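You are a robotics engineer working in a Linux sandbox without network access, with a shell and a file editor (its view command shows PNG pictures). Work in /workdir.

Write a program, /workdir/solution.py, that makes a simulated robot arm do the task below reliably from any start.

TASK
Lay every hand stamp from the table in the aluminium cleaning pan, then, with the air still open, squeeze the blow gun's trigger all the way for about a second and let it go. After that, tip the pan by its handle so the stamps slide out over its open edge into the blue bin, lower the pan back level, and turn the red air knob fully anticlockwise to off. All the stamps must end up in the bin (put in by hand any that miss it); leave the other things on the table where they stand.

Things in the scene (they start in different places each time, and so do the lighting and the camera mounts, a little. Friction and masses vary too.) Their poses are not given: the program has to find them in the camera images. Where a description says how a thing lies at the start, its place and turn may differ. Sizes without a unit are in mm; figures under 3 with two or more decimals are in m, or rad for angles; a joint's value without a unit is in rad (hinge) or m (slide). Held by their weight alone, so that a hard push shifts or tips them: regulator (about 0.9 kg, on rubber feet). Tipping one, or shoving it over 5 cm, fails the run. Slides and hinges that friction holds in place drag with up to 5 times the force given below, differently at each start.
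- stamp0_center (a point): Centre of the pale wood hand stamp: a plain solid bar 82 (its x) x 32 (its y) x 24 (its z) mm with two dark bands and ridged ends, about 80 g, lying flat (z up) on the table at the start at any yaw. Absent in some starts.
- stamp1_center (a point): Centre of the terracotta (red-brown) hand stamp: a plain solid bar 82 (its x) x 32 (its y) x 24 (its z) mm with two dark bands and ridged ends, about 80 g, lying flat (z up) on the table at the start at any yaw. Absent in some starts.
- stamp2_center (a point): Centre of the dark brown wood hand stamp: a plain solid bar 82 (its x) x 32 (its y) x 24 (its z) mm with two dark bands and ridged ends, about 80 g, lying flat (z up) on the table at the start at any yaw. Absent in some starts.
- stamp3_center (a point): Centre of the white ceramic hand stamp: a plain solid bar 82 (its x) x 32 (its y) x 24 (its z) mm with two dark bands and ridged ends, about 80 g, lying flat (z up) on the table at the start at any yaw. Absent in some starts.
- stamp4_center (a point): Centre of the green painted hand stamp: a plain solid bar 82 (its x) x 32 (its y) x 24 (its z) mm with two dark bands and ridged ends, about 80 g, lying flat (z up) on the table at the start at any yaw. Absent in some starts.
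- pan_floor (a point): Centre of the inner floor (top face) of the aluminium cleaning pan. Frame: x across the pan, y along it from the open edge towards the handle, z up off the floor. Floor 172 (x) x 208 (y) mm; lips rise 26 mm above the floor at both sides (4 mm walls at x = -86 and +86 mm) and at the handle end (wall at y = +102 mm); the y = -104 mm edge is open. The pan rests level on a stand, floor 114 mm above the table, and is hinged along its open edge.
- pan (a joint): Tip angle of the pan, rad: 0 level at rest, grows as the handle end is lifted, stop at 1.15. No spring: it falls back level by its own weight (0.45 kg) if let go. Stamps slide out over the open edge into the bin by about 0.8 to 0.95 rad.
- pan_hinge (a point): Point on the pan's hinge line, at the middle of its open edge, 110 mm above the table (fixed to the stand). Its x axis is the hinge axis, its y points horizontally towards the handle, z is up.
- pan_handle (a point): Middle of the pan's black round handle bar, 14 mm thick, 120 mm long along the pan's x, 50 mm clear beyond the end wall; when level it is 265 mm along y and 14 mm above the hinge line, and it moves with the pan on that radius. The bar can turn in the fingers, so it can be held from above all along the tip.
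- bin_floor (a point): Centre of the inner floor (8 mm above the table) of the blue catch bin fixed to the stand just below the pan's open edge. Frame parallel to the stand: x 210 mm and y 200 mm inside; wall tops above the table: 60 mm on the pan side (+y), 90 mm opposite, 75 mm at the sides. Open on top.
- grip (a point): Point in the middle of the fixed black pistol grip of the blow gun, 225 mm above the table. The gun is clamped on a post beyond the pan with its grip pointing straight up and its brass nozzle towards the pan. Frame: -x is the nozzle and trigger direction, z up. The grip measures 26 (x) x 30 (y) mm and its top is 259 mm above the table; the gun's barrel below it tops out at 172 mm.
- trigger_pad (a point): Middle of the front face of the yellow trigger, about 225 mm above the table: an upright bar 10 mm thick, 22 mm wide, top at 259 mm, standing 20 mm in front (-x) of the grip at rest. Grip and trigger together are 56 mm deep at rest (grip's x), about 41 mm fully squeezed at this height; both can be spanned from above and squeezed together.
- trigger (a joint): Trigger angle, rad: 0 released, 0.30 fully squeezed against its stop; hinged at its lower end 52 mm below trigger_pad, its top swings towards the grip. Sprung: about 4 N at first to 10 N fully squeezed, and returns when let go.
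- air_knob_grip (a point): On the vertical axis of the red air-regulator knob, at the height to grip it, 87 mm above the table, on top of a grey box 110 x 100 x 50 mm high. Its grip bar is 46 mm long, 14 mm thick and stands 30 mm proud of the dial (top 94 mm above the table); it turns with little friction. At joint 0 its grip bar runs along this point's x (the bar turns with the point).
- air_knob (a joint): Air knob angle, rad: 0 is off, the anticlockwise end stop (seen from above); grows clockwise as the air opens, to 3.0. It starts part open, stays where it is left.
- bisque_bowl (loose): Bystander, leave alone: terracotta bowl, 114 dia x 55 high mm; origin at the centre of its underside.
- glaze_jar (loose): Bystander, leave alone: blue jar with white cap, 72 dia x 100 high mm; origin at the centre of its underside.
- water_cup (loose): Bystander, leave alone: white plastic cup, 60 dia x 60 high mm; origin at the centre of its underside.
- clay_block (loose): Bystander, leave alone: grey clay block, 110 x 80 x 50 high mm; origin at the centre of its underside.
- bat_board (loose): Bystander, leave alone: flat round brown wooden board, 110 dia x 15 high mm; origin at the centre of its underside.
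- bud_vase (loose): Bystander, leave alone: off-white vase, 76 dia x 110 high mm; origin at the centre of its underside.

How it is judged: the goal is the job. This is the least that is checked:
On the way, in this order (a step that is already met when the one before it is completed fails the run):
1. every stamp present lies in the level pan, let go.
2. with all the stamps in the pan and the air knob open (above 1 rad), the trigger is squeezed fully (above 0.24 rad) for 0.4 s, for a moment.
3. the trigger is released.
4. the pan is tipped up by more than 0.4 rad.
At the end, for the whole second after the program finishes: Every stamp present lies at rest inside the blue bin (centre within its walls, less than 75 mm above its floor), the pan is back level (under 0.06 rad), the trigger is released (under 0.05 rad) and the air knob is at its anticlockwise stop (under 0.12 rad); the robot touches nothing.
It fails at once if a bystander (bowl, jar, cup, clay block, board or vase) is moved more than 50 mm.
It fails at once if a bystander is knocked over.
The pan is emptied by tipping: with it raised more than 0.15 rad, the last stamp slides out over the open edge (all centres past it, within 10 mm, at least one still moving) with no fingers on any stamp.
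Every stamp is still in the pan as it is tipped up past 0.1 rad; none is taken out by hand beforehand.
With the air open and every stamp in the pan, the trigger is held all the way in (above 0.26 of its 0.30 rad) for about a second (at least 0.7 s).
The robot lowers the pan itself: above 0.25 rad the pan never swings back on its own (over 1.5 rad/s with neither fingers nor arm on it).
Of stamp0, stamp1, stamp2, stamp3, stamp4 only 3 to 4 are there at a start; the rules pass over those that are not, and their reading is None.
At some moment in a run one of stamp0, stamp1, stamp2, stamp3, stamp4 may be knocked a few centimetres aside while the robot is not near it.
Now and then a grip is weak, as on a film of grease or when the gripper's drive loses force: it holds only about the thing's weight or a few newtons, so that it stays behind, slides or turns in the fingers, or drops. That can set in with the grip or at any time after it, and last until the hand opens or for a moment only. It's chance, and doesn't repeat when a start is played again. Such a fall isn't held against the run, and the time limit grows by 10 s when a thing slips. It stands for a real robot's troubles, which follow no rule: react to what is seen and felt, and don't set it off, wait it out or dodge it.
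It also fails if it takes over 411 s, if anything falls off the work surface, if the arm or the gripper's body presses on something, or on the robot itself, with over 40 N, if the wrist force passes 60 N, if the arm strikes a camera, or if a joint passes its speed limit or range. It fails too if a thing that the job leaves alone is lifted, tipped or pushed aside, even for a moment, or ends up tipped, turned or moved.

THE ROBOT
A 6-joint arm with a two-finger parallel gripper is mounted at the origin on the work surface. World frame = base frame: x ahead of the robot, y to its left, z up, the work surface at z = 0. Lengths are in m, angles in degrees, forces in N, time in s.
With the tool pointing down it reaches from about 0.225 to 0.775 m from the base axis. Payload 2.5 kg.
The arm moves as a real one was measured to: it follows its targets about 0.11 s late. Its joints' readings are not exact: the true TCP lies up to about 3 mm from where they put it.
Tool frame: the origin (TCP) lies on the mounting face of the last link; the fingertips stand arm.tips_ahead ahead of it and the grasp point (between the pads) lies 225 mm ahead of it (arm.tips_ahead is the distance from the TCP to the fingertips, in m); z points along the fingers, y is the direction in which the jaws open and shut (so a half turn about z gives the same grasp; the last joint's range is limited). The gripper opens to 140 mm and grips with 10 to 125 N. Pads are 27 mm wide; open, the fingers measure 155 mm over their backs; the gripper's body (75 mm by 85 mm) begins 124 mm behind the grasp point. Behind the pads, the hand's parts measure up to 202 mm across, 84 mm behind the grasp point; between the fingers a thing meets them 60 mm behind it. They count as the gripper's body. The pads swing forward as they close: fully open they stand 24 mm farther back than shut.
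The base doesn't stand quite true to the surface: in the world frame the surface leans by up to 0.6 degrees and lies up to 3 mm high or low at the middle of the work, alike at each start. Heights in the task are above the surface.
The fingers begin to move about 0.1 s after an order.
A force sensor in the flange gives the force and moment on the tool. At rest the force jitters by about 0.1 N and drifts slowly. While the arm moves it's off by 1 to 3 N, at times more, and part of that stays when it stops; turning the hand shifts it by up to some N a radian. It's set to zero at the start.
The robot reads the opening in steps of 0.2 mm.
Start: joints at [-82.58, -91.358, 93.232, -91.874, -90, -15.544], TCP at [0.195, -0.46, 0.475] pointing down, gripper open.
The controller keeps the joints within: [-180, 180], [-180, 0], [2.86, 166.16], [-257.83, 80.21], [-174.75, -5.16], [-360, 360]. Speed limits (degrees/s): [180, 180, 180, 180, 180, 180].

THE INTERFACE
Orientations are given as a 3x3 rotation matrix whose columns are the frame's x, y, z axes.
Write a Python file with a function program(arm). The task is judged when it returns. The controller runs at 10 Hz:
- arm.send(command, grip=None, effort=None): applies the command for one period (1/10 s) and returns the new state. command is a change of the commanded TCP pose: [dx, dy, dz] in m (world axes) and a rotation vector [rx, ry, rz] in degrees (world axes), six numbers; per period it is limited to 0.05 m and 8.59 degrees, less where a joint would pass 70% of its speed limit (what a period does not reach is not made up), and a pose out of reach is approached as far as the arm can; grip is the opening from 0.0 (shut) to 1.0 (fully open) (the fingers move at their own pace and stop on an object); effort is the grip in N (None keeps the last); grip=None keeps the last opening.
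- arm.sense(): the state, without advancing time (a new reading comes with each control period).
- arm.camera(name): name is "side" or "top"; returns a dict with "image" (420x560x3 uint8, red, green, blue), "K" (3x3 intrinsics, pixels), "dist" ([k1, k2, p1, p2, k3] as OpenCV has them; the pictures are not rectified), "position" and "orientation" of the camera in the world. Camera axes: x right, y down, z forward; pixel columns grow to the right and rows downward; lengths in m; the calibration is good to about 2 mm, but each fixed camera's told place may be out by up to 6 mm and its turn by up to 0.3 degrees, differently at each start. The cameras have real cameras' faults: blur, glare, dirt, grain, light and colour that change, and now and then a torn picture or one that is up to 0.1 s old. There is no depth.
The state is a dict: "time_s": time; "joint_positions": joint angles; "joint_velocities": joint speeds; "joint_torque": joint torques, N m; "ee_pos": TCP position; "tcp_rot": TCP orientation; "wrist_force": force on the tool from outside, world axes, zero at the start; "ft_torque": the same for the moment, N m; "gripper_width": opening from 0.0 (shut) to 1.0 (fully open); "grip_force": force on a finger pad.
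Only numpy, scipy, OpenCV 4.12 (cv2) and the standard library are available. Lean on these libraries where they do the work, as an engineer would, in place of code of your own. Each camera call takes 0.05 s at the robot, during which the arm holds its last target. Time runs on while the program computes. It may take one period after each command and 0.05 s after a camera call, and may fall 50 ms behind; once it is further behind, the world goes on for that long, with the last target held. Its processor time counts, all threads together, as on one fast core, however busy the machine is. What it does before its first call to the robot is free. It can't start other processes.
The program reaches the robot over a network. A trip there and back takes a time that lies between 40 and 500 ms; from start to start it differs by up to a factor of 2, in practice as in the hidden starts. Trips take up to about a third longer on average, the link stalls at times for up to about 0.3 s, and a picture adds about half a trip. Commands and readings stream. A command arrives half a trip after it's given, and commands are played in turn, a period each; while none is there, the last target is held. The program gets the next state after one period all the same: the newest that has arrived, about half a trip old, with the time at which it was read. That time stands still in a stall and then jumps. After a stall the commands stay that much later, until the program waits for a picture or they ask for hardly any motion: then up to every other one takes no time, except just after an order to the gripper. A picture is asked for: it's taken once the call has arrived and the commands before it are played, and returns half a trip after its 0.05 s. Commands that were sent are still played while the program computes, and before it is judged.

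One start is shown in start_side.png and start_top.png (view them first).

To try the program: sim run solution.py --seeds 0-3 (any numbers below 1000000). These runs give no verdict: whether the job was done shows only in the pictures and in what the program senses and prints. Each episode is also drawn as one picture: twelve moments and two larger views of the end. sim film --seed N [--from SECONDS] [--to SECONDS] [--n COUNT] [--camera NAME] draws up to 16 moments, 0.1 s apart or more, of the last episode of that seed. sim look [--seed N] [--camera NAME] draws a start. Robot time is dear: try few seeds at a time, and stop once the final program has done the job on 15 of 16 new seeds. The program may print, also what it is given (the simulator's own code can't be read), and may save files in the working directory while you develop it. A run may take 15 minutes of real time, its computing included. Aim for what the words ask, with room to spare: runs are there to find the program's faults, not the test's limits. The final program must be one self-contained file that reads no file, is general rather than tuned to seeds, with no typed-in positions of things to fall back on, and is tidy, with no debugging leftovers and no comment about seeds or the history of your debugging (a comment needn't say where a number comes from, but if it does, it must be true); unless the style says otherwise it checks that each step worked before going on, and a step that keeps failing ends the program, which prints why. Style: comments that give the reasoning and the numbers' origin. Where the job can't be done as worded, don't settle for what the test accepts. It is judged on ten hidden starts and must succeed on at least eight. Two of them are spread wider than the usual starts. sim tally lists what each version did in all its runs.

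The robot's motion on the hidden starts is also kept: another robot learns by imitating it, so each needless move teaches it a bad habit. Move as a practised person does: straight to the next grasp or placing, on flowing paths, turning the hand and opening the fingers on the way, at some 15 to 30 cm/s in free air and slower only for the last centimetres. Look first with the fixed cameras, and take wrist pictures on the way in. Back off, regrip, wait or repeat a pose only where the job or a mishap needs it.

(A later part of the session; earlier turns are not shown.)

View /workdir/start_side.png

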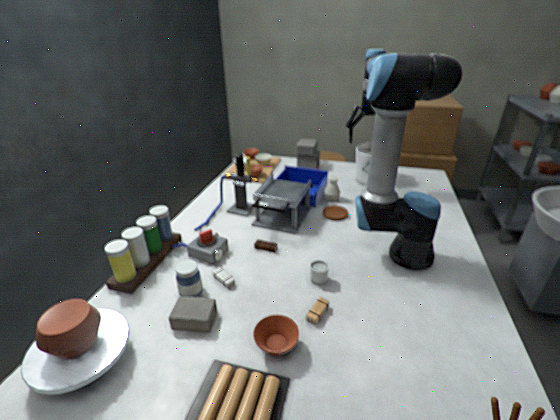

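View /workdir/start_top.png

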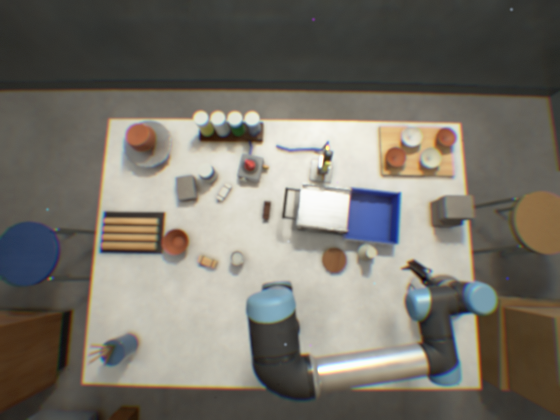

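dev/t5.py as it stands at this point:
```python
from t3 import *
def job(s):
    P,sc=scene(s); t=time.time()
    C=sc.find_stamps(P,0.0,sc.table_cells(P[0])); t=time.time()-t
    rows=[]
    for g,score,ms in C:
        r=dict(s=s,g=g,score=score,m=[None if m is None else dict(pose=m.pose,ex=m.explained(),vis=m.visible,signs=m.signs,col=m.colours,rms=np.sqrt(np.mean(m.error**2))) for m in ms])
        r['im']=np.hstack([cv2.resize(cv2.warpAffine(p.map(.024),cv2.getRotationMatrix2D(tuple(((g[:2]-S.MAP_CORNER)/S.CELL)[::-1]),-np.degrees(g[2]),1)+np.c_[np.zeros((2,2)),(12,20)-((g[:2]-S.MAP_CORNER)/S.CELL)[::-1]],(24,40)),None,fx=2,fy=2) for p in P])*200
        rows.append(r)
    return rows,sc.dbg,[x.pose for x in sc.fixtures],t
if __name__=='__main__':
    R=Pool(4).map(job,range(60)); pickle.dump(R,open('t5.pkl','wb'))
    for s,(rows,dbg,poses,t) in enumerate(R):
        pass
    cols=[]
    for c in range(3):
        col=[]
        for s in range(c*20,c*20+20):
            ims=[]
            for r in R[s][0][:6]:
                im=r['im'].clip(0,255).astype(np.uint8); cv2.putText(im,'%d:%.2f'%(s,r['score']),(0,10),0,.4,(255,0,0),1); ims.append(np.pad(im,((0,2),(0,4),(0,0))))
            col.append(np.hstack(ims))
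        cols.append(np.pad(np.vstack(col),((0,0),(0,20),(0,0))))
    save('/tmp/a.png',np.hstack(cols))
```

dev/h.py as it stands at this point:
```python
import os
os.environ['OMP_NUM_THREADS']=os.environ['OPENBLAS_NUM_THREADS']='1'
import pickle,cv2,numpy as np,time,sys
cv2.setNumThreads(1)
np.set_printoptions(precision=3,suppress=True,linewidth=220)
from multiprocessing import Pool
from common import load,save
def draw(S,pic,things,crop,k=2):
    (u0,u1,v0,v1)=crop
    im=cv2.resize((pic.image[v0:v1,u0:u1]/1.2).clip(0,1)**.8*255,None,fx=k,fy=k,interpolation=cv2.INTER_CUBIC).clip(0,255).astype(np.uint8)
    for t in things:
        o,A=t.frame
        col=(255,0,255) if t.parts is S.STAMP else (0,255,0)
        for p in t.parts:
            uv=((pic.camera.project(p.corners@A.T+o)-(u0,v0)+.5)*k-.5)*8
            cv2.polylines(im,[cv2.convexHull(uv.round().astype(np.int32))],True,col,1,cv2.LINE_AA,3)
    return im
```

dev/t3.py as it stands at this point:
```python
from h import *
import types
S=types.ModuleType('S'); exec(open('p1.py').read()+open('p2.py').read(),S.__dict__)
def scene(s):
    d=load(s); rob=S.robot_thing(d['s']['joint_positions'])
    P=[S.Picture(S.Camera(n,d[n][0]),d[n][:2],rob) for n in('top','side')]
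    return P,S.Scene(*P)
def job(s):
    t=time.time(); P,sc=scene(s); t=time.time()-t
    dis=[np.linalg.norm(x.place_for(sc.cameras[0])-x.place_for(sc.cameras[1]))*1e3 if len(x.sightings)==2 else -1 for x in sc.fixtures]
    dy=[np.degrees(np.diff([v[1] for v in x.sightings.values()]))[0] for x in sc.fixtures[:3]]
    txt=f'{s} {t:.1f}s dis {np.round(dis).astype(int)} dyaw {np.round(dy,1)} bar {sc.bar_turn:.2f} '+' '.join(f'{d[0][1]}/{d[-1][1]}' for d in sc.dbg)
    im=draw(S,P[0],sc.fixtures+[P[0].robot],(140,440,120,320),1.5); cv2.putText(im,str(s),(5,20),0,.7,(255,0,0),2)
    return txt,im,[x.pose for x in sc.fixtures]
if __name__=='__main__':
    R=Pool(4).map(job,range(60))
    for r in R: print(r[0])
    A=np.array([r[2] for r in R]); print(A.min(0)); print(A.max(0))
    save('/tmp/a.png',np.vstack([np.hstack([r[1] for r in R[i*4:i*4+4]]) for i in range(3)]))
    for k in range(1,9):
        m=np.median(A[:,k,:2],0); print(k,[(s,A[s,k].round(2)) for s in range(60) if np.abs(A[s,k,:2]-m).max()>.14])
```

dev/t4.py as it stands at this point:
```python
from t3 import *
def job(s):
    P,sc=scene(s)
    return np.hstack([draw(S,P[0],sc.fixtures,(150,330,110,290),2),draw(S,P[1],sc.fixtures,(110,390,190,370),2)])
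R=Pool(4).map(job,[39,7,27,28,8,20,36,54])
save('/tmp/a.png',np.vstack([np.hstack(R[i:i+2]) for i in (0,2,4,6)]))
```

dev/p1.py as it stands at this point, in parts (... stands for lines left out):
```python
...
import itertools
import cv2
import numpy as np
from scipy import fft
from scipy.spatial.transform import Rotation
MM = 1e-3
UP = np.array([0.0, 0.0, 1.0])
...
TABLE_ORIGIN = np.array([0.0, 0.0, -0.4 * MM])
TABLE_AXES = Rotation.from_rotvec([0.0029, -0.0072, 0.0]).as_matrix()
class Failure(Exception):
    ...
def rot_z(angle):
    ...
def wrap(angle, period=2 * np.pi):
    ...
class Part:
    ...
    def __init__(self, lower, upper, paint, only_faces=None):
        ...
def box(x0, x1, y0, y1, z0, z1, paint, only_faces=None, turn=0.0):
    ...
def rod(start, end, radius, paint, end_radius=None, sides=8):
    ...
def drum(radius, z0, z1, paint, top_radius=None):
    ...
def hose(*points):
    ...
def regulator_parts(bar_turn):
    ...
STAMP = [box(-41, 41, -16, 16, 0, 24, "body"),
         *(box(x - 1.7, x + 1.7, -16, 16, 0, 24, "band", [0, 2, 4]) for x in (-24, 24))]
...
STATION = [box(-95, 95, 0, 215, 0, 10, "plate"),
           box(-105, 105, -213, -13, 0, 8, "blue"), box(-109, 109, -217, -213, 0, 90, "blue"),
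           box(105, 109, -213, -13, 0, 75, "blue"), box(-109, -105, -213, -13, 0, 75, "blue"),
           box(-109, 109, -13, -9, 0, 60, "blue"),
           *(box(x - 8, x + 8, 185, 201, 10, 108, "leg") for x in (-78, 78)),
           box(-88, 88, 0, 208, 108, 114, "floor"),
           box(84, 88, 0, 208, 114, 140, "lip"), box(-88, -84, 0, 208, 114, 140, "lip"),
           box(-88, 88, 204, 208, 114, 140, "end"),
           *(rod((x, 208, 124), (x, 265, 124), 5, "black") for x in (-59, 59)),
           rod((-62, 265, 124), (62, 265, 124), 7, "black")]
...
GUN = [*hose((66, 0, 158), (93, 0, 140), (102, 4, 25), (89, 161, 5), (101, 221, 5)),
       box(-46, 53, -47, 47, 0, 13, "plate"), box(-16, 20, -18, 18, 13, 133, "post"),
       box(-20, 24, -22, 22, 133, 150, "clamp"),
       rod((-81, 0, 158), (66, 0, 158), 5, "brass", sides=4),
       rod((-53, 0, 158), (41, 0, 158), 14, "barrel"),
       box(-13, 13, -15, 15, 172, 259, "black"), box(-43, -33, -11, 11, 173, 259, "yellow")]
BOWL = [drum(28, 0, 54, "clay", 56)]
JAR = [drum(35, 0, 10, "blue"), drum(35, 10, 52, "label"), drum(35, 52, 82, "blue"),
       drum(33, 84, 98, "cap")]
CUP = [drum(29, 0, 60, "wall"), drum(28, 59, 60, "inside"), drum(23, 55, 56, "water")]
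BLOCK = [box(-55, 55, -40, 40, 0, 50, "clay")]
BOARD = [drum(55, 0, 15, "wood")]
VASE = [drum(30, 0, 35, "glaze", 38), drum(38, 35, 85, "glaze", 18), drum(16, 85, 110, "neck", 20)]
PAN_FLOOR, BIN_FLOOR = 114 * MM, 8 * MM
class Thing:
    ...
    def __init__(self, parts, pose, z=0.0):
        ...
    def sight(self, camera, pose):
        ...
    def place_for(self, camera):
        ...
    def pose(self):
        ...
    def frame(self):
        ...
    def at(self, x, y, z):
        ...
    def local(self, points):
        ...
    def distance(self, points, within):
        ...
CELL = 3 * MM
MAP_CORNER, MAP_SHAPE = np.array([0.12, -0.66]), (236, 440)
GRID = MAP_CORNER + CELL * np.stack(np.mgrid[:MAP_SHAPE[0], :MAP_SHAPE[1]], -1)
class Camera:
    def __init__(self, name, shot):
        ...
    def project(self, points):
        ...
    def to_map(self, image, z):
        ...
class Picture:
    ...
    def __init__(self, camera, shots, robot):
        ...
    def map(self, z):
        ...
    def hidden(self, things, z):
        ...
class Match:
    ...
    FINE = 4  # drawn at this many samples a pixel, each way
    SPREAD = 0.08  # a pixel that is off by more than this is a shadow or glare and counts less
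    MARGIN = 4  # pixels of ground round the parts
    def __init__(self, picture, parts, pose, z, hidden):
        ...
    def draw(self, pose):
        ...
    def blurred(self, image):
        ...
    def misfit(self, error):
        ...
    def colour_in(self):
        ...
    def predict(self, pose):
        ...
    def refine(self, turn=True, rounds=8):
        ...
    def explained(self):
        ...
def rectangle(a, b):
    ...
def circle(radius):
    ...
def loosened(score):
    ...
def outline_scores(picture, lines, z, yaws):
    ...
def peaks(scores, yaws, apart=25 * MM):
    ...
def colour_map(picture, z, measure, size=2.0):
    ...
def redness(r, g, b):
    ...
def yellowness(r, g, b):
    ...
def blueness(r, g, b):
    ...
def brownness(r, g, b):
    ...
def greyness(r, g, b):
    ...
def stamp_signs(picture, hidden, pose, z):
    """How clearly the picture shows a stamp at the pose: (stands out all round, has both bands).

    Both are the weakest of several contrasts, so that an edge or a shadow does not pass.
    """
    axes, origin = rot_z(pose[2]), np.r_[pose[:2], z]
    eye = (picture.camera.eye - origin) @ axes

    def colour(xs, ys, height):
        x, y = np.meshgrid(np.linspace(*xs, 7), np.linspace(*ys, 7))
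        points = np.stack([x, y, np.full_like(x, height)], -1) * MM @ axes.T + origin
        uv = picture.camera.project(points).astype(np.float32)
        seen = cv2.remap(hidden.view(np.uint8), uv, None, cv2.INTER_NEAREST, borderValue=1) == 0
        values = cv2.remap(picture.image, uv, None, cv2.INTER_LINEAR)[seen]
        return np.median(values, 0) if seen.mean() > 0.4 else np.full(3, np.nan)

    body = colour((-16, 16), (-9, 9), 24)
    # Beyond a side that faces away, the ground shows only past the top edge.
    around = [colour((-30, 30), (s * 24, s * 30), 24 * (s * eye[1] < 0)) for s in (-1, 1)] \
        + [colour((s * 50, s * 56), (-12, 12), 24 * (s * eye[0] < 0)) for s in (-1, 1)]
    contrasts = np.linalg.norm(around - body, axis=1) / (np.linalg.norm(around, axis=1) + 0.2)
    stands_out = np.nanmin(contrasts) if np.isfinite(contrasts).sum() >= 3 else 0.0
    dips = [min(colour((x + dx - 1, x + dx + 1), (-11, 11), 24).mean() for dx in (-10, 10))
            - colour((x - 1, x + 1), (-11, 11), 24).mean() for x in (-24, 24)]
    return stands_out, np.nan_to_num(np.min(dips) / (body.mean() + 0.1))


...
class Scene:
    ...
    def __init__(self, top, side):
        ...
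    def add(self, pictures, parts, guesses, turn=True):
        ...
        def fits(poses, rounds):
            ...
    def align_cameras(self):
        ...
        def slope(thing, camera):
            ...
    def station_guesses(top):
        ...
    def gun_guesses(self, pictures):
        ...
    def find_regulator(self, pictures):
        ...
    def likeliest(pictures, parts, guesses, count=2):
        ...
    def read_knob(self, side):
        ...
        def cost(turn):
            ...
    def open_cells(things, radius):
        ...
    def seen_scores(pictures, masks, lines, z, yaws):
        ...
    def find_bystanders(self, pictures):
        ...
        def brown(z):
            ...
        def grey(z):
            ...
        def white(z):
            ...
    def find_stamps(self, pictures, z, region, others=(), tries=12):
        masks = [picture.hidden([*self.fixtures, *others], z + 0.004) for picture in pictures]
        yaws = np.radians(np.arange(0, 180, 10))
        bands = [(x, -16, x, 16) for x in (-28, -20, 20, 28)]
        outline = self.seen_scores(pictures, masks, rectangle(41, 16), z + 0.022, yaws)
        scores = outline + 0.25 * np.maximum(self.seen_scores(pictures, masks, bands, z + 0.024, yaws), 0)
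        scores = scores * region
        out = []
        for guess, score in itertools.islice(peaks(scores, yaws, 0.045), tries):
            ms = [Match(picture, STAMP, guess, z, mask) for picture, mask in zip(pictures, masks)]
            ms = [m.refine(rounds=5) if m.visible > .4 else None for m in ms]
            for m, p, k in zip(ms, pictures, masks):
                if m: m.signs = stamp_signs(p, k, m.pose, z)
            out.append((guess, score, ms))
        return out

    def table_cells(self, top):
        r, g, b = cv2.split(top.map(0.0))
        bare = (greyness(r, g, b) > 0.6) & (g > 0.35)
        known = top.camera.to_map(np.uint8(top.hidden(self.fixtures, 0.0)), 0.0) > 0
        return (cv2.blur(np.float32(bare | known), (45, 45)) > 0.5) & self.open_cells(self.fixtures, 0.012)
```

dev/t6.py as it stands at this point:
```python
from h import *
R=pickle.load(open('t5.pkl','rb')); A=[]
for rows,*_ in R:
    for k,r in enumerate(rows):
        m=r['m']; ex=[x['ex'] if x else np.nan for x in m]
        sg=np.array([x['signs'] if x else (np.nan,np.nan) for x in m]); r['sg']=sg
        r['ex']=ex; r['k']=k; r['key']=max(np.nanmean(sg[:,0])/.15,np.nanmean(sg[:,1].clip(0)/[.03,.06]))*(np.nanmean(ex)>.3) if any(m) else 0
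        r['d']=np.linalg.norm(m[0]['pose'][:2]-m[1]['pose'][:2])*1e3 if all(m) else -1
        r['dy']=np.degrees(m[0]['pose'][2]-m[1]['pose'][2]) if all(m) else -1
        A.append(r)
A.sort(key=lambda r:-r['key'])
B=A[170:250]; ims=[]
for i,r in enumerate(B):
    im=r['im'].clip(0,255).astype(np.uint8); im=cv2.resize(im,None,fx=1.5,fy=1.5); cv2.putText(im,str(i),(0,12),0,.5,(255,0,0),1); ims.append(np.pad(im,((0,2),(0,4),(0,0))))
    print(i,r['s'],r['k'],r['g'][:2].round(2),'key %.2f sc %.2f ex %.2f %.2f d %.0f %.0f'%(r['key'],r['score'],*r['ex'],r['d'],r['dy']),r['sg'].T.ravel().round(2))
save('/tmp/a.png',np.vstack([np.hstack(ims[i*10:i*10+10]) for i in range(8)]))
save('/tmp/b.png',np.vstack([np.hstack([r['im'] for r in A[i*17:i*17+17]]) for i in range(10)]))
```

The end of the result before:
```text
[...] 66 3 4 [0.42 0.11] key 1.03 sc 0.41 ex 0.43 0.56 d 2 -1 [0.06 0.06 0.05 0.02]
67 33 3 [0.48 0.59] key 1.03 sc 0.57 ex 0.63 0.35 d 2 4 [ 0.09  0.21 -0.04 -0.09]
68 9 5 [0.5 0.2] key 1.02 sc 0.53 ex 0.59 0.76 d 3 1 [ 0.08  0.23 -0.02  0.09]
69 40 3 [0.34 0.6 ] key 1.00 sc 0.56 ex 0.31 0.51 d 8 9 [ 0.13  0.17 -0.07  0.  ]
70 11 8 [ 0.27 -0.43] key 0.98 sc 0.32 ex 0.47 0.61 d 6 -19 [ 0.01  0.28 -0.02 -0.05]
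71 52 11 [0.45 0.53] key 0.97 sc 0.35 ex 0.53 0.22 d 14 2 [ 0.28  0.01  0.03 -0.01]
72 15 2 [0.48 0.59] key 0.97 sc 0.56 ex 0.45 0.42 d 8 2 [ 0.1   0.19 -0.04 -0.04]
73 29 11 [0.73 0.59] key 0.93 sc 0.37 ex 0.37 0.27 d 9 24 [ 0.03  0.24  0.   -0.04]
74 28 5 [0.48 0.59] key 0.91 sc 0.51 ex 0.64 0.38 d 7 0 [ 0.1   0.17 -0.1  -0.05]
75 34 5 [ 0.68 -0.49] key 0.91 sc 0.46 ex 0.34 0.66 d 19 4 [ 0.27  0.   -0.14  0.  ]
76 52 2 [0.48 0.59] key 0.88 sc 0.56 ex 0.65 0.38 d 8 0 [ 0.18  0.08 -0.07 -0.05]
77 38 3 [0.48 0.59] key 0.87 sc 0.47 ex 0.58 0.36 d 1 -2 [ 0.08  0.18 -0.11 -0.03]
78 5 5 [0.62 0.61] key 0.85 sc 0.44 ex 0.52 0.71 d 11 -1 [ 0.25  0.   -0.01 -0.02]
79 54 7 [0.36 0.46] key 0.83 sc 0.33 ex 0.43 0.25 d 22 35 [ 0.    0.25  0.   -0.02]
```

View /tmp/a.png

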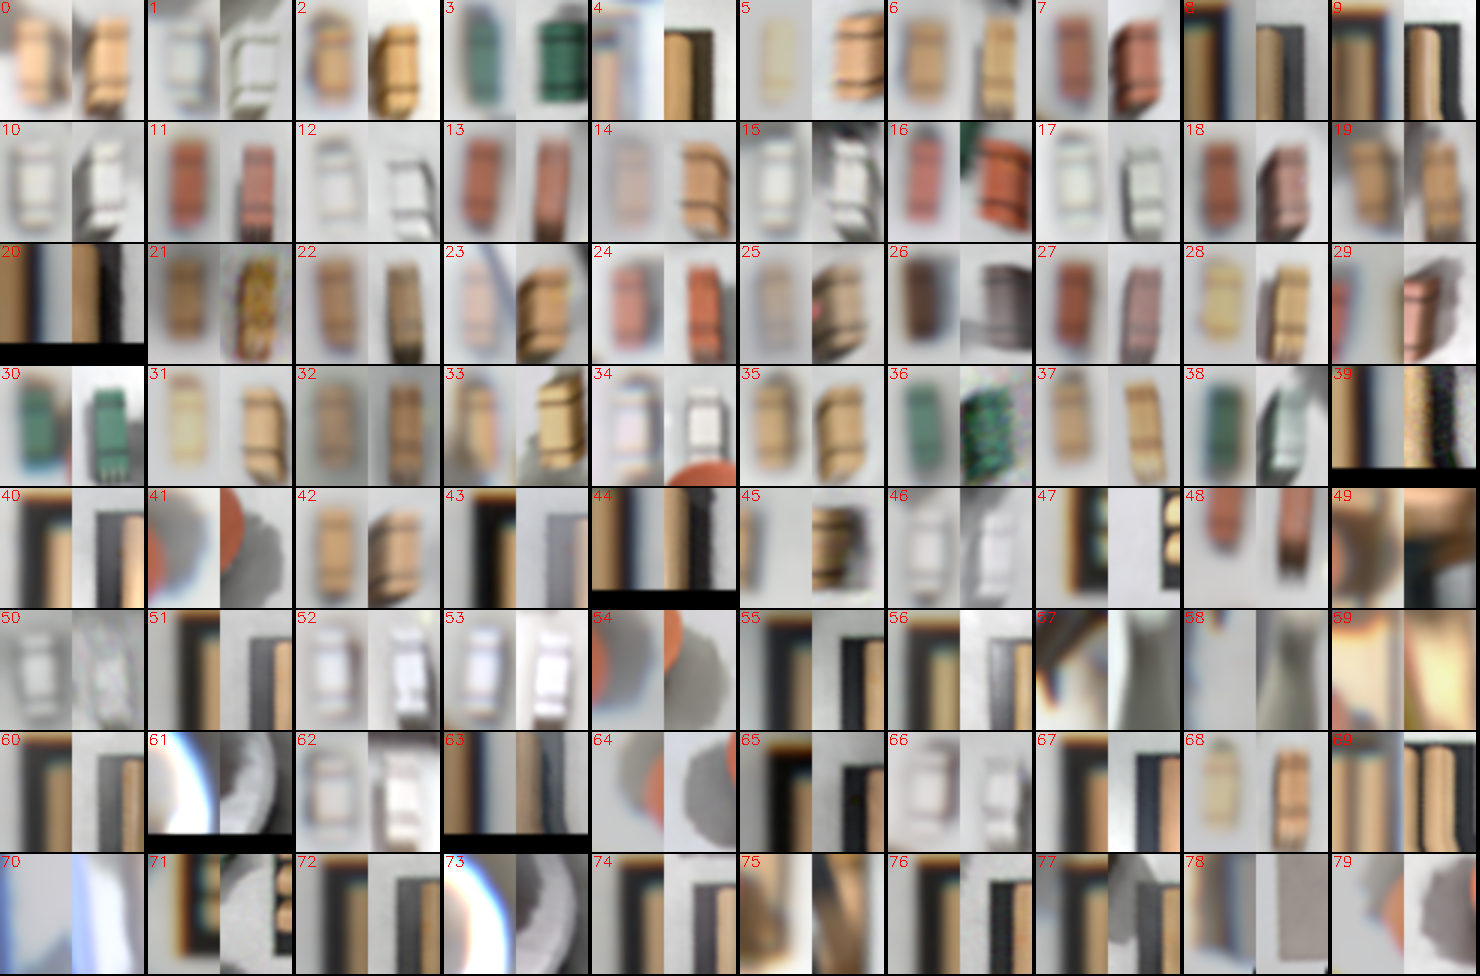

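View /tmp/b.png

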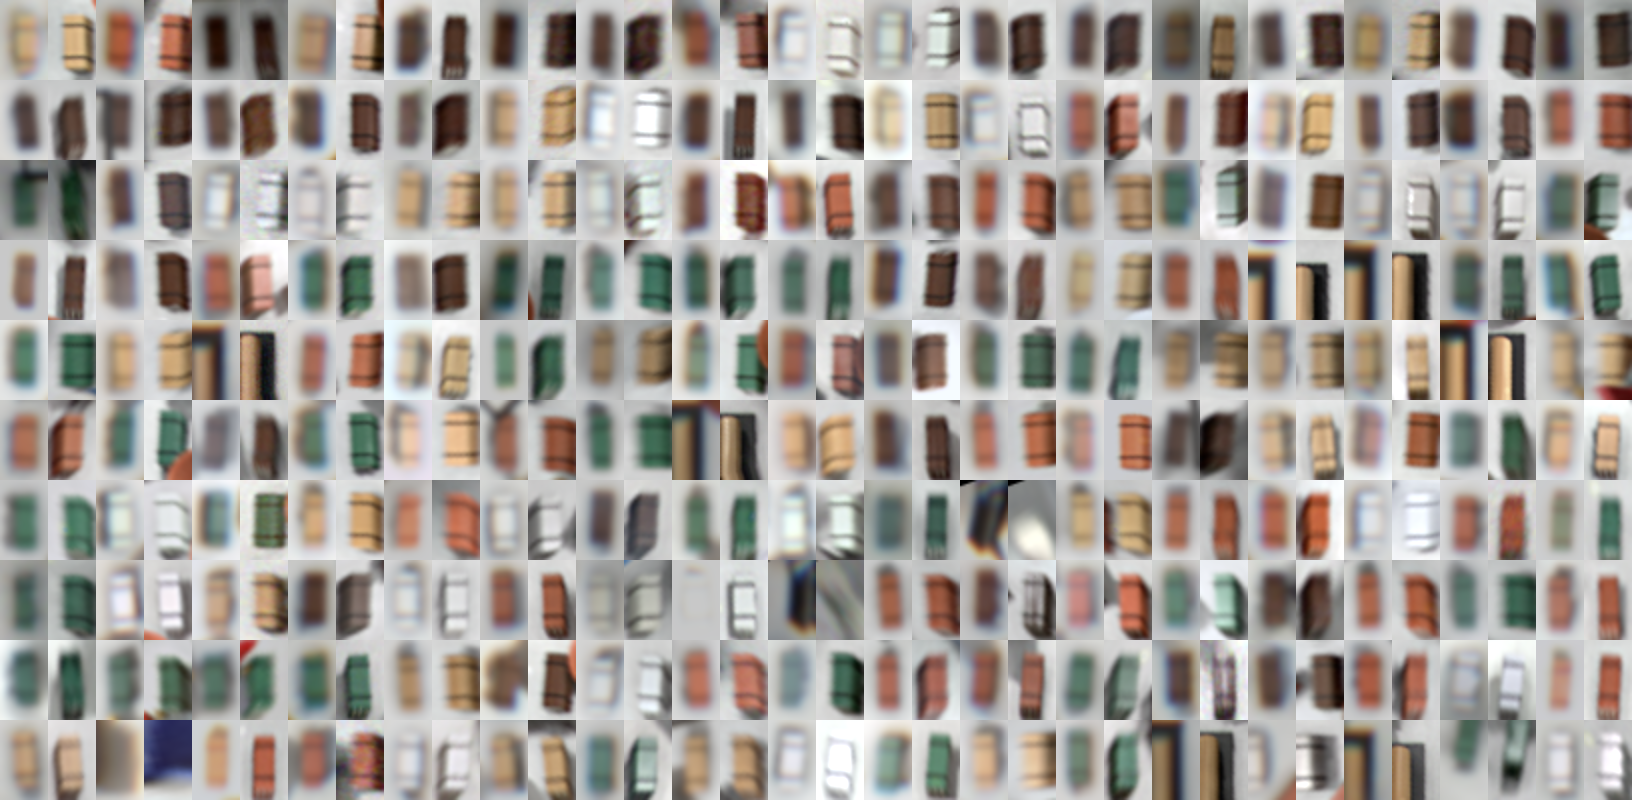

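```bash
cd /workdir/dev; python3 - <<'E'
s=open('p1.py').read()
a=s.index('    def table_cells')
s=s[:a]+'''    def table_cells(self, top):
        """Where a stamp could lie: clear of the known things and of any clutter too big for one."""
        r, g, b = cv2.split(top.map(0.0))
        bare = (greyness(r, g, b) > 0.75) & (g > 0.5 * cv2.blur(g, (81, 81)))
        known = top.camera.to_map(np.uint8(top.hidden(self.fixtures, 0.0)), 0.0) > 0
        clutter = cv2.medianBlur(np.uint8(~bare & ~known), 7)
        clutter = cv2.morphologyEx(clutter, cv2.MORPH_OPEN, np.ones((27, 27), np.uint8))
        clear = cv2.dilate(clutter, np.ones((13, 13), np.uint8)) == 0
        return clear & self.open_cells(self.fixtures, 0.012)
'''
s=s.replace("outline + 0.25 * np.maximum","outline + 0.4 * np.maximum")
s=s.replace('''    return stands_out, np.nan_to_num(np.min(dips) / (body.mean() + 0.1))''','''    return stands_out, np.nan_to_num(np.min(dips) / (body.mean() + 0.1)), np.nanmax(np.nanstd(around, 0)) / (np.nanmean(around)+.1)''')
open('p1.py','w').write(s)
E
python3 t5.py 2>/dev/null; cat > t6.py <<'E'
from h import *
import warnings; warnings.simplefilter('ignore')
from scipy.optimize import minimize
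R=pickle.load(open('t5.pkl','rb')); A=[]
for rows,*_ in R:
    got=[]
    for k,r in enumerate(rows):
        m=r['m']
        if not any(m): continue
        ex=[x['ex'] if x else np.nan for x in m]
        sg=np.array([x['signs'] if x else (np.nan,)*3 for x in m]); r['sg']=sg
        r['ex']=ex; r['k']=k; r['key']=max(np.nanmean(sg[:,0])/.15,np.nanmean(sg[:,1].clip(0)/[.03,.06]))*(np.nanmean(ex)>.3) if any(m) else 0
        r['d']=np.linalg.norm(m[0]['pose'][:2]-m[1]['pose'][:2])*1e3 if all(m) else 7
        p=(m[1] or m[0])['pose']
        r['y']=bool(all(m) and r['key']>.95 and r['d']<10 and np.mean(ex)>.45 and .25<p[0]<.68 and -.05<p[1]<.52 and not any(np.linalg.norm(p[:2]-q[:2])<.04 for q in got))
        if r['y']: got.append(p)
        elif any(np.linalg.norm(p[:2]-q[:2])<.05 for q in got): continue
        r['f']=[1,np.nanmean(ex),np.nanmean(sg[:,0].clip(0,.3)),np.nanmean(sg[:,1].clip(-.03,.1)),min(r['d'],15)/100,np.nanmean(sg[:,2]).clip(0,.4)]
        A.append(r)
    if len(got) not in(3,4): print('count',rows[0]['s'],len(got))
F=np.nan_to_num([r['f'] for r in A]);y=np.array([r['y'] for r in A])*2-1
w=minimize(lambda w:np.logaddexp(0,-y*(F@w)).sum()+.003*w@w,np.zeros(F.shape[1])).x; print(w, (y>0).sum(), np.bincount([r['k'] for r in A if r['y']]))
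for r,v in zip(A,F@w): r['v']=v
B=sorted([r for r in A if r['y']],key=lambda r:r['v'])[:10]+sorted([r for r in A if not r['y']],key=lambda r:-r['v'])[:20]; ims=[]
for i,r in enumerate(B):
    im=r['im'].clip(0,255).astype(np.uint8); im=cv2.resize(im,None,fx=1.5,fy=1.5); cv2.putText(im,str(i),(0,12),0,.5,(255,0,0),1); ims.append(np.pad(im,((0,2),(0,4),(0,0))))
    print(i,r['s'],r['k'],r['g'][:2].round(2),'v %.2f sc %.2f ex %.2f %.2f d %.0f'%(r['v'],r['score'],*r['ex'],r['d']),r['sg'].T.ravel().round(2))
save('/tmp/a.png',np.vstack([np.hstack(ims[i*10:i*10+10]) for i in range(3)]))
E
python3 t6.py
```

View /tmp/a.png

```text
count 12 2
[ -5.463  11.93   11.008  40.103 -18.824 -12.981] 208 [60 60 54 26  2  1  1  1  1  2]
0 6 3 [0.56 0.2 ] v -0.28 sc 0.47 ex 0.46 0.62 d 5 [0.   0.01 0.05 0.03 0.12 0.17]
1 3 2 [0.42 0.11] v 0.49 sc 0.44 ex 0.43 0.56 d 2 [0.06 0.06 0.05 0.02 0.11 0.16]
2 59 3 [0.53 0.34] v 0.94 sc 0.55 ex 0.48 0.59 d 5 [0.1  0.07 0.02 0.28 0.07 0.3 ]
3 38 3 [0.48 0.1 ] v 0.98 sc 0.49 ex 0.36 0.56 d 5 [0.18 0.1  0.02 0.22 0.11 0.22]
4 16 1 [ 0.55 -0.  ] v 1.43 sc 0.56 ex 0.60 0.54 d 1 [ 0.35  0.39 -0.02 -0.02  0.16  0.18]
5 7 2 [0.58 0.41] v 1.44 sc 0.45 ex 0.49 0.63 d 3 [ 0.12  0.15 -0.03  0.18  0.12  0.22]
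6 7 3 [0.45 0.29] v 1.61 sc 0.45 ex 0.46 0.58 d 3 [0.01 0.01 0.03 0.18 0.08 0.12]
7 49 2 [0.42 0.31] v 1.80 sc 0.46 ex 0.58 0.57 d 7 [0.01 0.09 0.03 0.22 0.1  0.11]
8 20 3 [0.5  0.35] v 1.92 sc 0.45 ex 0.45 0.64 d 1 [0.1  0.09 0.02 0.24 0.15 0.2 ]
9 50 3 [0.48 0.03] v 2.02 sc 0.44 ex 0.63 0.53 d 5 [ 0.17  0.08  0.08 -0.04  0.05  0.07]
10 54 5 [0.58 0.03] v 3.35 sc 0.31 ex 0.63 0.75 d 3 [0.01 0.1  0.02 0.04 0.04 0.05]
11 36 6 [0.32 0.01] v 0.29 sc 0.34 ex 0.82 0.57 d 7 [ 0.09  0.05 -0.02  0.    0.08  0.18]
12 11 4 [ 0.27 -0.43] v -1.02 sc 0.32 ex 0.47 0.61 d 6 [ 0.01  0.28 -0.02 -0.05  0.15  0.09]
13 39 7 [ 0.27 -0.59] v -1.51 sc 0.31 ex 0.34 0.36 d 1 [ 0.54  0.   -0.17  0.    0.17  0.01]
14 5 5 [0.62 0.61] v -1.72 sc 0.44 ex 0.52 0.71 d 11 [ 0.25  0.   -0.01 -0.02  0.19  0.15]
15 47 9 [0.59 0.31] v -2.37 sc 0.35 ex 0.23 0.36 d 4 [0.07 0.38 0.   0.   0.15 0.12]
16 49 10 [0.51 0.48] v -2.43 sc 0.33 ex 0.62 0.08 d 20 [ 0.5   0.46 -0.11 -0.06  0.03  0.03]
17 19 5 [ 0.52 -0.62] v -2.66 sc 0.38 ex 0.48 nan d 7 [ 0.33   nan -0.04   nan  0.28   nan]
18 17 11 [0.28 0.62] v -2.89 sc 0.30 ex 0.56 0.66 d 2 [ 0.01  0.02 -0.   -0.    0.23  0.43]
19 34 3 [ 0.34 -0.5 ] v -2.90 sc 0.44 ex 0.58 0.59 d 9 [ 0.05  0.   -0.01 -0.02  0.31  0.04]
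20 54 9 [ 0.65 -0.62] v -2.96 sc 0.30 ex 0.43 0.31 d 5 [ 0.01  0.   -0.01  0.    0.14  0.  ]
21 37 4 [ 0.32 -0.43] v -3.01 sc 0.37 ex 0.52 0.24 d 2 [ 0.02  0.01 -0.01 -0.01  0.11  0.12]
22 53 7 [ 0.51 -0.07] v -3.10 sc 0.34 ex 0.50 0.50 d 5 [ 0.    0.15 -0.01 -0.05  0.12  0.3 ]
23 27 3 [0.5  0.48] v -3.11 sc 0.37 ex 0.35 0.23 d 14 [ 0.3   0.26  0.   -0.07  0.07  0.09]
24 18 7 [0.29 0.62] v -3.11 sc 0.30 ex 0.49 0.83 d 5 [ 0.    0.01 -0.   -0.01  0.3   0.4 ]
25 45 6 [0.29 0.62] v -3.24 sc 0.30 ex 0.45 0.79 d 5 [ 0.02  0.01 -0.01 -0.01  0.3   0.34]
26 11 7 [0.29 0.62] v -3.24 sc 0.31 ex 0.54 0.64 d 2 [ 0.01  0.01 -0.   -0.01  0.26  0.41]
27 22 6 [0.24 0.43] v -3.25 sc 0.36 ex 0.58 0.10 d 6 [ 0.26  0.15 -0.01 -0.03  0.08  0.26]
28 55 3 [ 0.27 -0.59] v -3.25 sc 0.33 ex 0.58 0.30 d 28 [ 0.54  0.22 -0.17 -0.03  0.21  0.08]
29 57 11 [0.8  0.51] v -3.52 sc 0.29 ex 0.65 0.31 d 8 [ 0.07  0.01 -0.01 -0.02  0.18  0.16]
```

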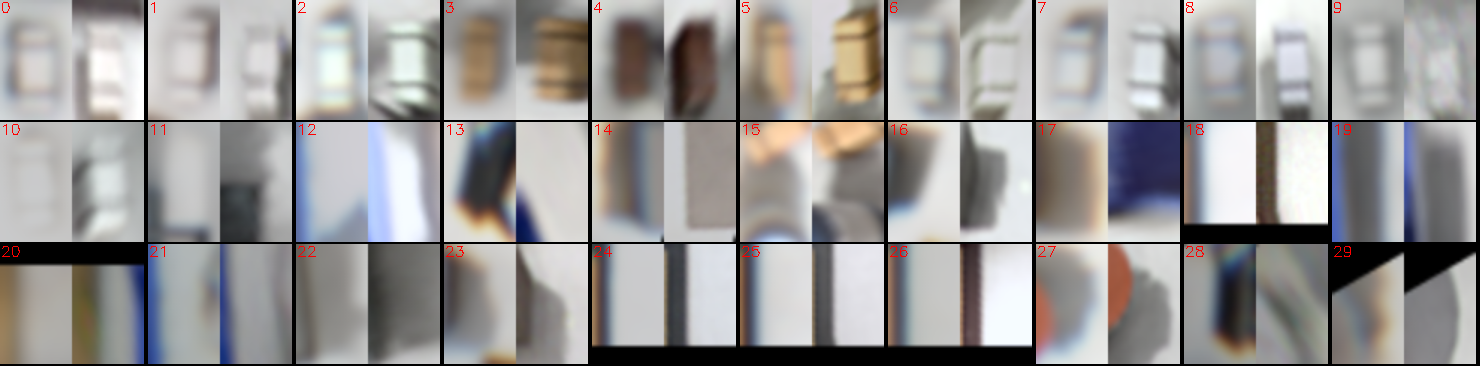

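```bash
cd /workdir/dev; cat > t4.py <<'E'
from t3 import *
R=pickle.load(open('t5.pkl','rb'))
for r in R[12][0][:6]: print(r['g'],r['score'],[(m['ex'].round(2),np.round(m['signs'],2),m['pose']) if m else None for m in r['m']])
ims=[]
for s in (12,38,27,28):
  P,sc=scene(s); reg=sc.table_cells(P[0]); print(sc.regulator.sightings.values())
  ims.append(np.hstack([(P[0].map(.024)*200*(.5+.5*reg[...,None]))[::-1,::-1],cv2.resize(draw(S,P[1],sc.fixtures,(110,390,170,350),2),(367,236))]))
save('/tmp/a.png',cv2.resize(np.vstack(ims),None,fx=1.5,fy=1.5))
prof=[[],[]]
for s in range(0,30):
    d=load(s); P,sc=scene(s)
    for r in R[s][0][:2]:
        for i in (0,1):
            if not r['m'][i]: continue
            p=r['m'][i]['pose']; x,y=np.meshgrid(np.arange(-46,47,2),np.linspace(-10,10,5))
            uv=P[i].camera.project(np.stack([x,y,x*0+24],-1)*1e-3@S.rot_z(p[2]).T+[*p[:2],0]).astype(np.float32)
            v=cv2.remap(P[i].image,uv,None,cv2.INTER_LINEAR).mean((0,2)); v=v/v[23]; prof[i].append((v+v[::-1])[23:]/2)
print(np.arange(0,47,2)); print(np.median(prof,1).round(2))
E
python3 t4.py
```

View /tmp/a.png

```text
[0.399 0.414 0.524] 0.62117034 [(np.float64(0.71), array([0.19, 0.08, 0.13], dtype=float32), array([0.404, 0.419, 0.446])), (np.float64(0.74), array([0.16, 0.37, 0.24], dtype=float32), array([0.399, 0.418, 0.447]))]
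[0.471 0.186 1.396] 0.6026688 [(np.float64(0.85), array([0.17, 0.05, 0.07], dtype=float32), array([0.472, 0.187, 1.393])), (np.float64(0.63), array([0.32, 0.14, 0.15], dtype=float32), array([0.467, 0.188, 1.395]))]
[0.426 0.03  1.745] 0.55667627 [(np.float64(0.22), array([ 0.21, -0.15,  0.14], dtype=float32), array([0.423, 0.03 , 1.687])), (np.float64(0.35), array([ 0.08, -0.18,  0.23], dtype=float32), array([0.423, 0.036, 1.808]))]
[ 0.309 -0.534  1.745] 0.38695773 [(np.float64(-0.16), array([ 0.  , -0.01,  0.19], dtype=float32), array([ 0.305, -0.529,  2.501])), (np.float64(0.52), array([ 0.15, -0.08,  0.29], dtype=float32), array([ 0.308, -0.53 ,  1.786]))]
[0.414 0.075 1.92 ] 0.3820754 [(np.float64(0.54), array([ 0.14, -0.11,  0.19], dtype=float32), array([0.421, 0.053, 1.842])), (np.float64(0.16), array([ 0.47, -0.67,  0.16], dtype=float32), array([0.412, 0.08 , 1.841]))]
[ 0.534 -0.018  1.745] 0.3688001 [(np.float64(0.49), array([0.02, 0.  , 0.22]), array([ 0.541, -0.031,  1.7  ])), (np.float64(0.31), array([0.01, 0.  , 0.2 ]), array([ 0.537, -0.028,  1.877]))]
dict_values([(array([ 0.291,  0.055, -0.955]), np.float64(-0.23686591609158233)), (array([ 0.382, -0.726, -0.572]), np.float64(-0.23665553252495486))])
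dict_values([(array([ 0.295,  0.128, -0.947]), np.float64(0.7745940171016956)), (array([ 0.383, -0.682, -0.623]), np.float64(0.7858403376779257))])
dict_values([(array([ 0.236,  0.106, -0.966]), np.float64(-0.16478085989420074)), (array([ 0.345, -0.713, -0.61 ]), np.float64(-0.17266513995996385))])
dict_values([(array([ 0.244,  0.101, -0.964]), np.float64(0.12079045077482581)), (array([ 0.364, -0.717, -0.595]), np.float64(0.15095588833065612))])
[ 0  2  4  6  8 10 12 14 16 18 20 22 24 26 28 30 32 34 36 38 40 42 44 46]
[[1.   1.   1.   1.   1.   0.99 0.99 0.98 0.96 0.94 0.91 0.9  0.89 0.9  0.91 0.94 0.97 1.02 1.07 1.13 1.19 1.25 1.33 1.42]
 [1.   1.   1.   1.   1.01 1.01 1.01 1.01 1.   0.96 0.89 0.81 0.78 0.81 0.88 0.95 0.98 1.   1.03 1.13 1.29 1.43 1.49 1.54]]
```

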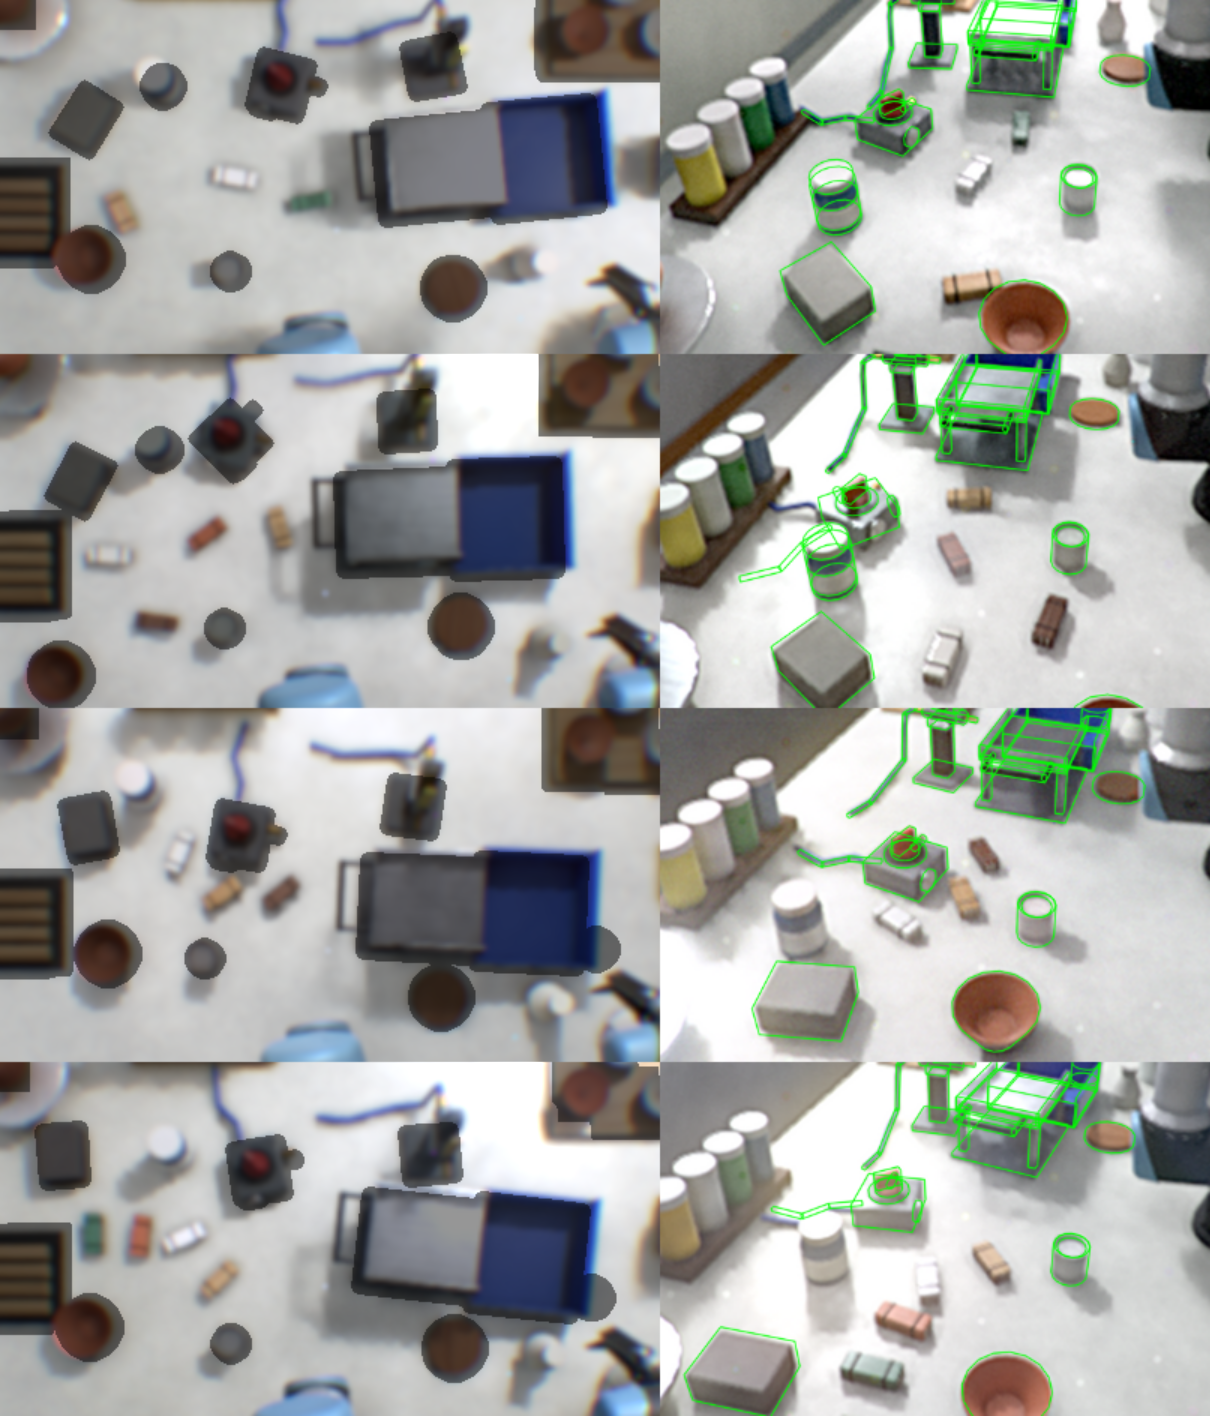

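```bash
cd /workdir/dev; cat > t7.py <<'E'
from t3 import *
def mk(name,g):
    d=S.drum
    if name==4: return [d(g[0],0,g[1],"blue"),d(g[0],g[1],g[2],"label"),d(g[0],g[2],g[3],"blue"),d(g[4],g[5],g[6],"cap")]
    if name==3: return [d(g[0],0,g[1],"clay",g[2]),d(g[3],g[4],g[4]+.5,'foot')]
    if name==7: return [d(g[0],0,g[1],"wall",g[2]),d(g[3],g[1]-1,g[1],"inside"),d(g[4],g[5]-1,g[5],"water")]
def job(a):
    k,g=a; g=np.array(g,float); D=[]
    for s in (1,2,3,6,12,13,14,15,16,19,22,30):
        P,sc=scene(s); D.append([P,sc.fixtures[k].pose])
    no=np.zeros((420,560),bool)
    for it in range(4):
        for d in D:
            d.append(None); M=[S.Match(p,mk(k,g),d[1],0,no) for p in d[0]]; d[2]=M
            def c(p,parts):
                t=0
                for m in M: m.pose=p; m.parts=parts; m.weights[:]=1; t+=m.colour_in()
                return t
            parts=mk(k,g)
            for _ in range(3): d[1]=min([d[1]+np.array([x,y,0])*.0015 for x in(-1,0,1) for y in(-1,0,1)],key=lambda p:c(p,parts))
            for m in M: m.pose=d[1]
        def cost(g):
            parts=mk(k,g); t=0
            for d in D:
                for m in d[2]: m.parts=parts; m.weights[:]=1; t+=m.colour_in()
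            return t
        best=cost(g)
        for i in range(len(g)):
            for st in (1.5,-1.5):
                while True:
                    h=g.copy(); h[i]+=st; c2=cost(h)
                    if c2<best: best,g=c2,h
                    else: break
        print(k,it,best,g,np.array([[(S.Match(p,mk(k,g),d[1],0,no).refine(False).pose-d[1])[:2]*1e3 for p in d[0]] for d in D]).reshape(-1,4).T.round().astype(int) if it==3 else '',flush=True)
Pool(3).map(job,[(4,[35,10,52,82,33,84,98]),(3,[28,54,56,24,6]),(7,[29,60,29,28,23,56])])
E
python3 t7.py
```

```text
3 0 18694.411956443142 [23.5 54.  56.  25.5  7.5] 
4 0 7730.686307852383 [33.5 10.  52.  83.5 33.  85.5 98. ] 
7 0 4597.33816046024 [17.  60.  29.  23.5 23.  56. ] 
3 1 18446.940943628462 [23.5 54.  56.  25.5  7.5] 
7 1 3500.2129612748727 [17.  60.  29.  23.5 23.  56. ] 
4 1 7019.843545652451 [33.5 11.5 53.5 85.  31.5 82.5 96.5] 
7 2 3396.5602115409883 [17.  60.  29.  23.5 23.  56. ] 
3 2 18446.940943628462 [23.5 54.  56.  25.5  7.5] 
7 3 3406.1775077569127 [17.  60.  29.  23.5 23.  56. ] [[ 0 -4 -2  2  3  0 -1  0  1  0 -2  0]
 [ 0  0  0 -5  4 -3 -1 -1 -1  2  4 -1]
 [-1  2  2 -1  0  0  1  1  0  0  1  0]
 [ 0  0  0  1 -1  2  0  0 -1  0 -1  0]]
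4 2 6511.415000068996 [33.5 11.5 53.5 86.5 31.5 82.5 98. ] 
3 3 18446.940943628462 [23.5 54.  56.  25.5  7.5] [[ 0 -2  0 -1  9 -1  3  1  0  0  4  0]
 [ 0 -1 -1 -3 -6  1 -5 -3 -3 -3  3 -5]
 [ 0  0 -1  1  0  0  0 -1  0  0  1  0]
 [-1  0  1  1  0 -1  0  1  1  0 -1  0]]
4 3 6538.924445851957 [33.5 11.5 53.5 86.5 31.5 84.  98. ] [[ 0 -3  2 -3  4  0  2  1  1  0  6  0]
 [ 9  5  3  5  0  5  3  1  1  3  7  1]
 [ 0  0  0  1  0  0  0  1  1 -1  0 -1]
 [ 0  0  0 -1  0  0  1 -1  0  0  0  1]]
```

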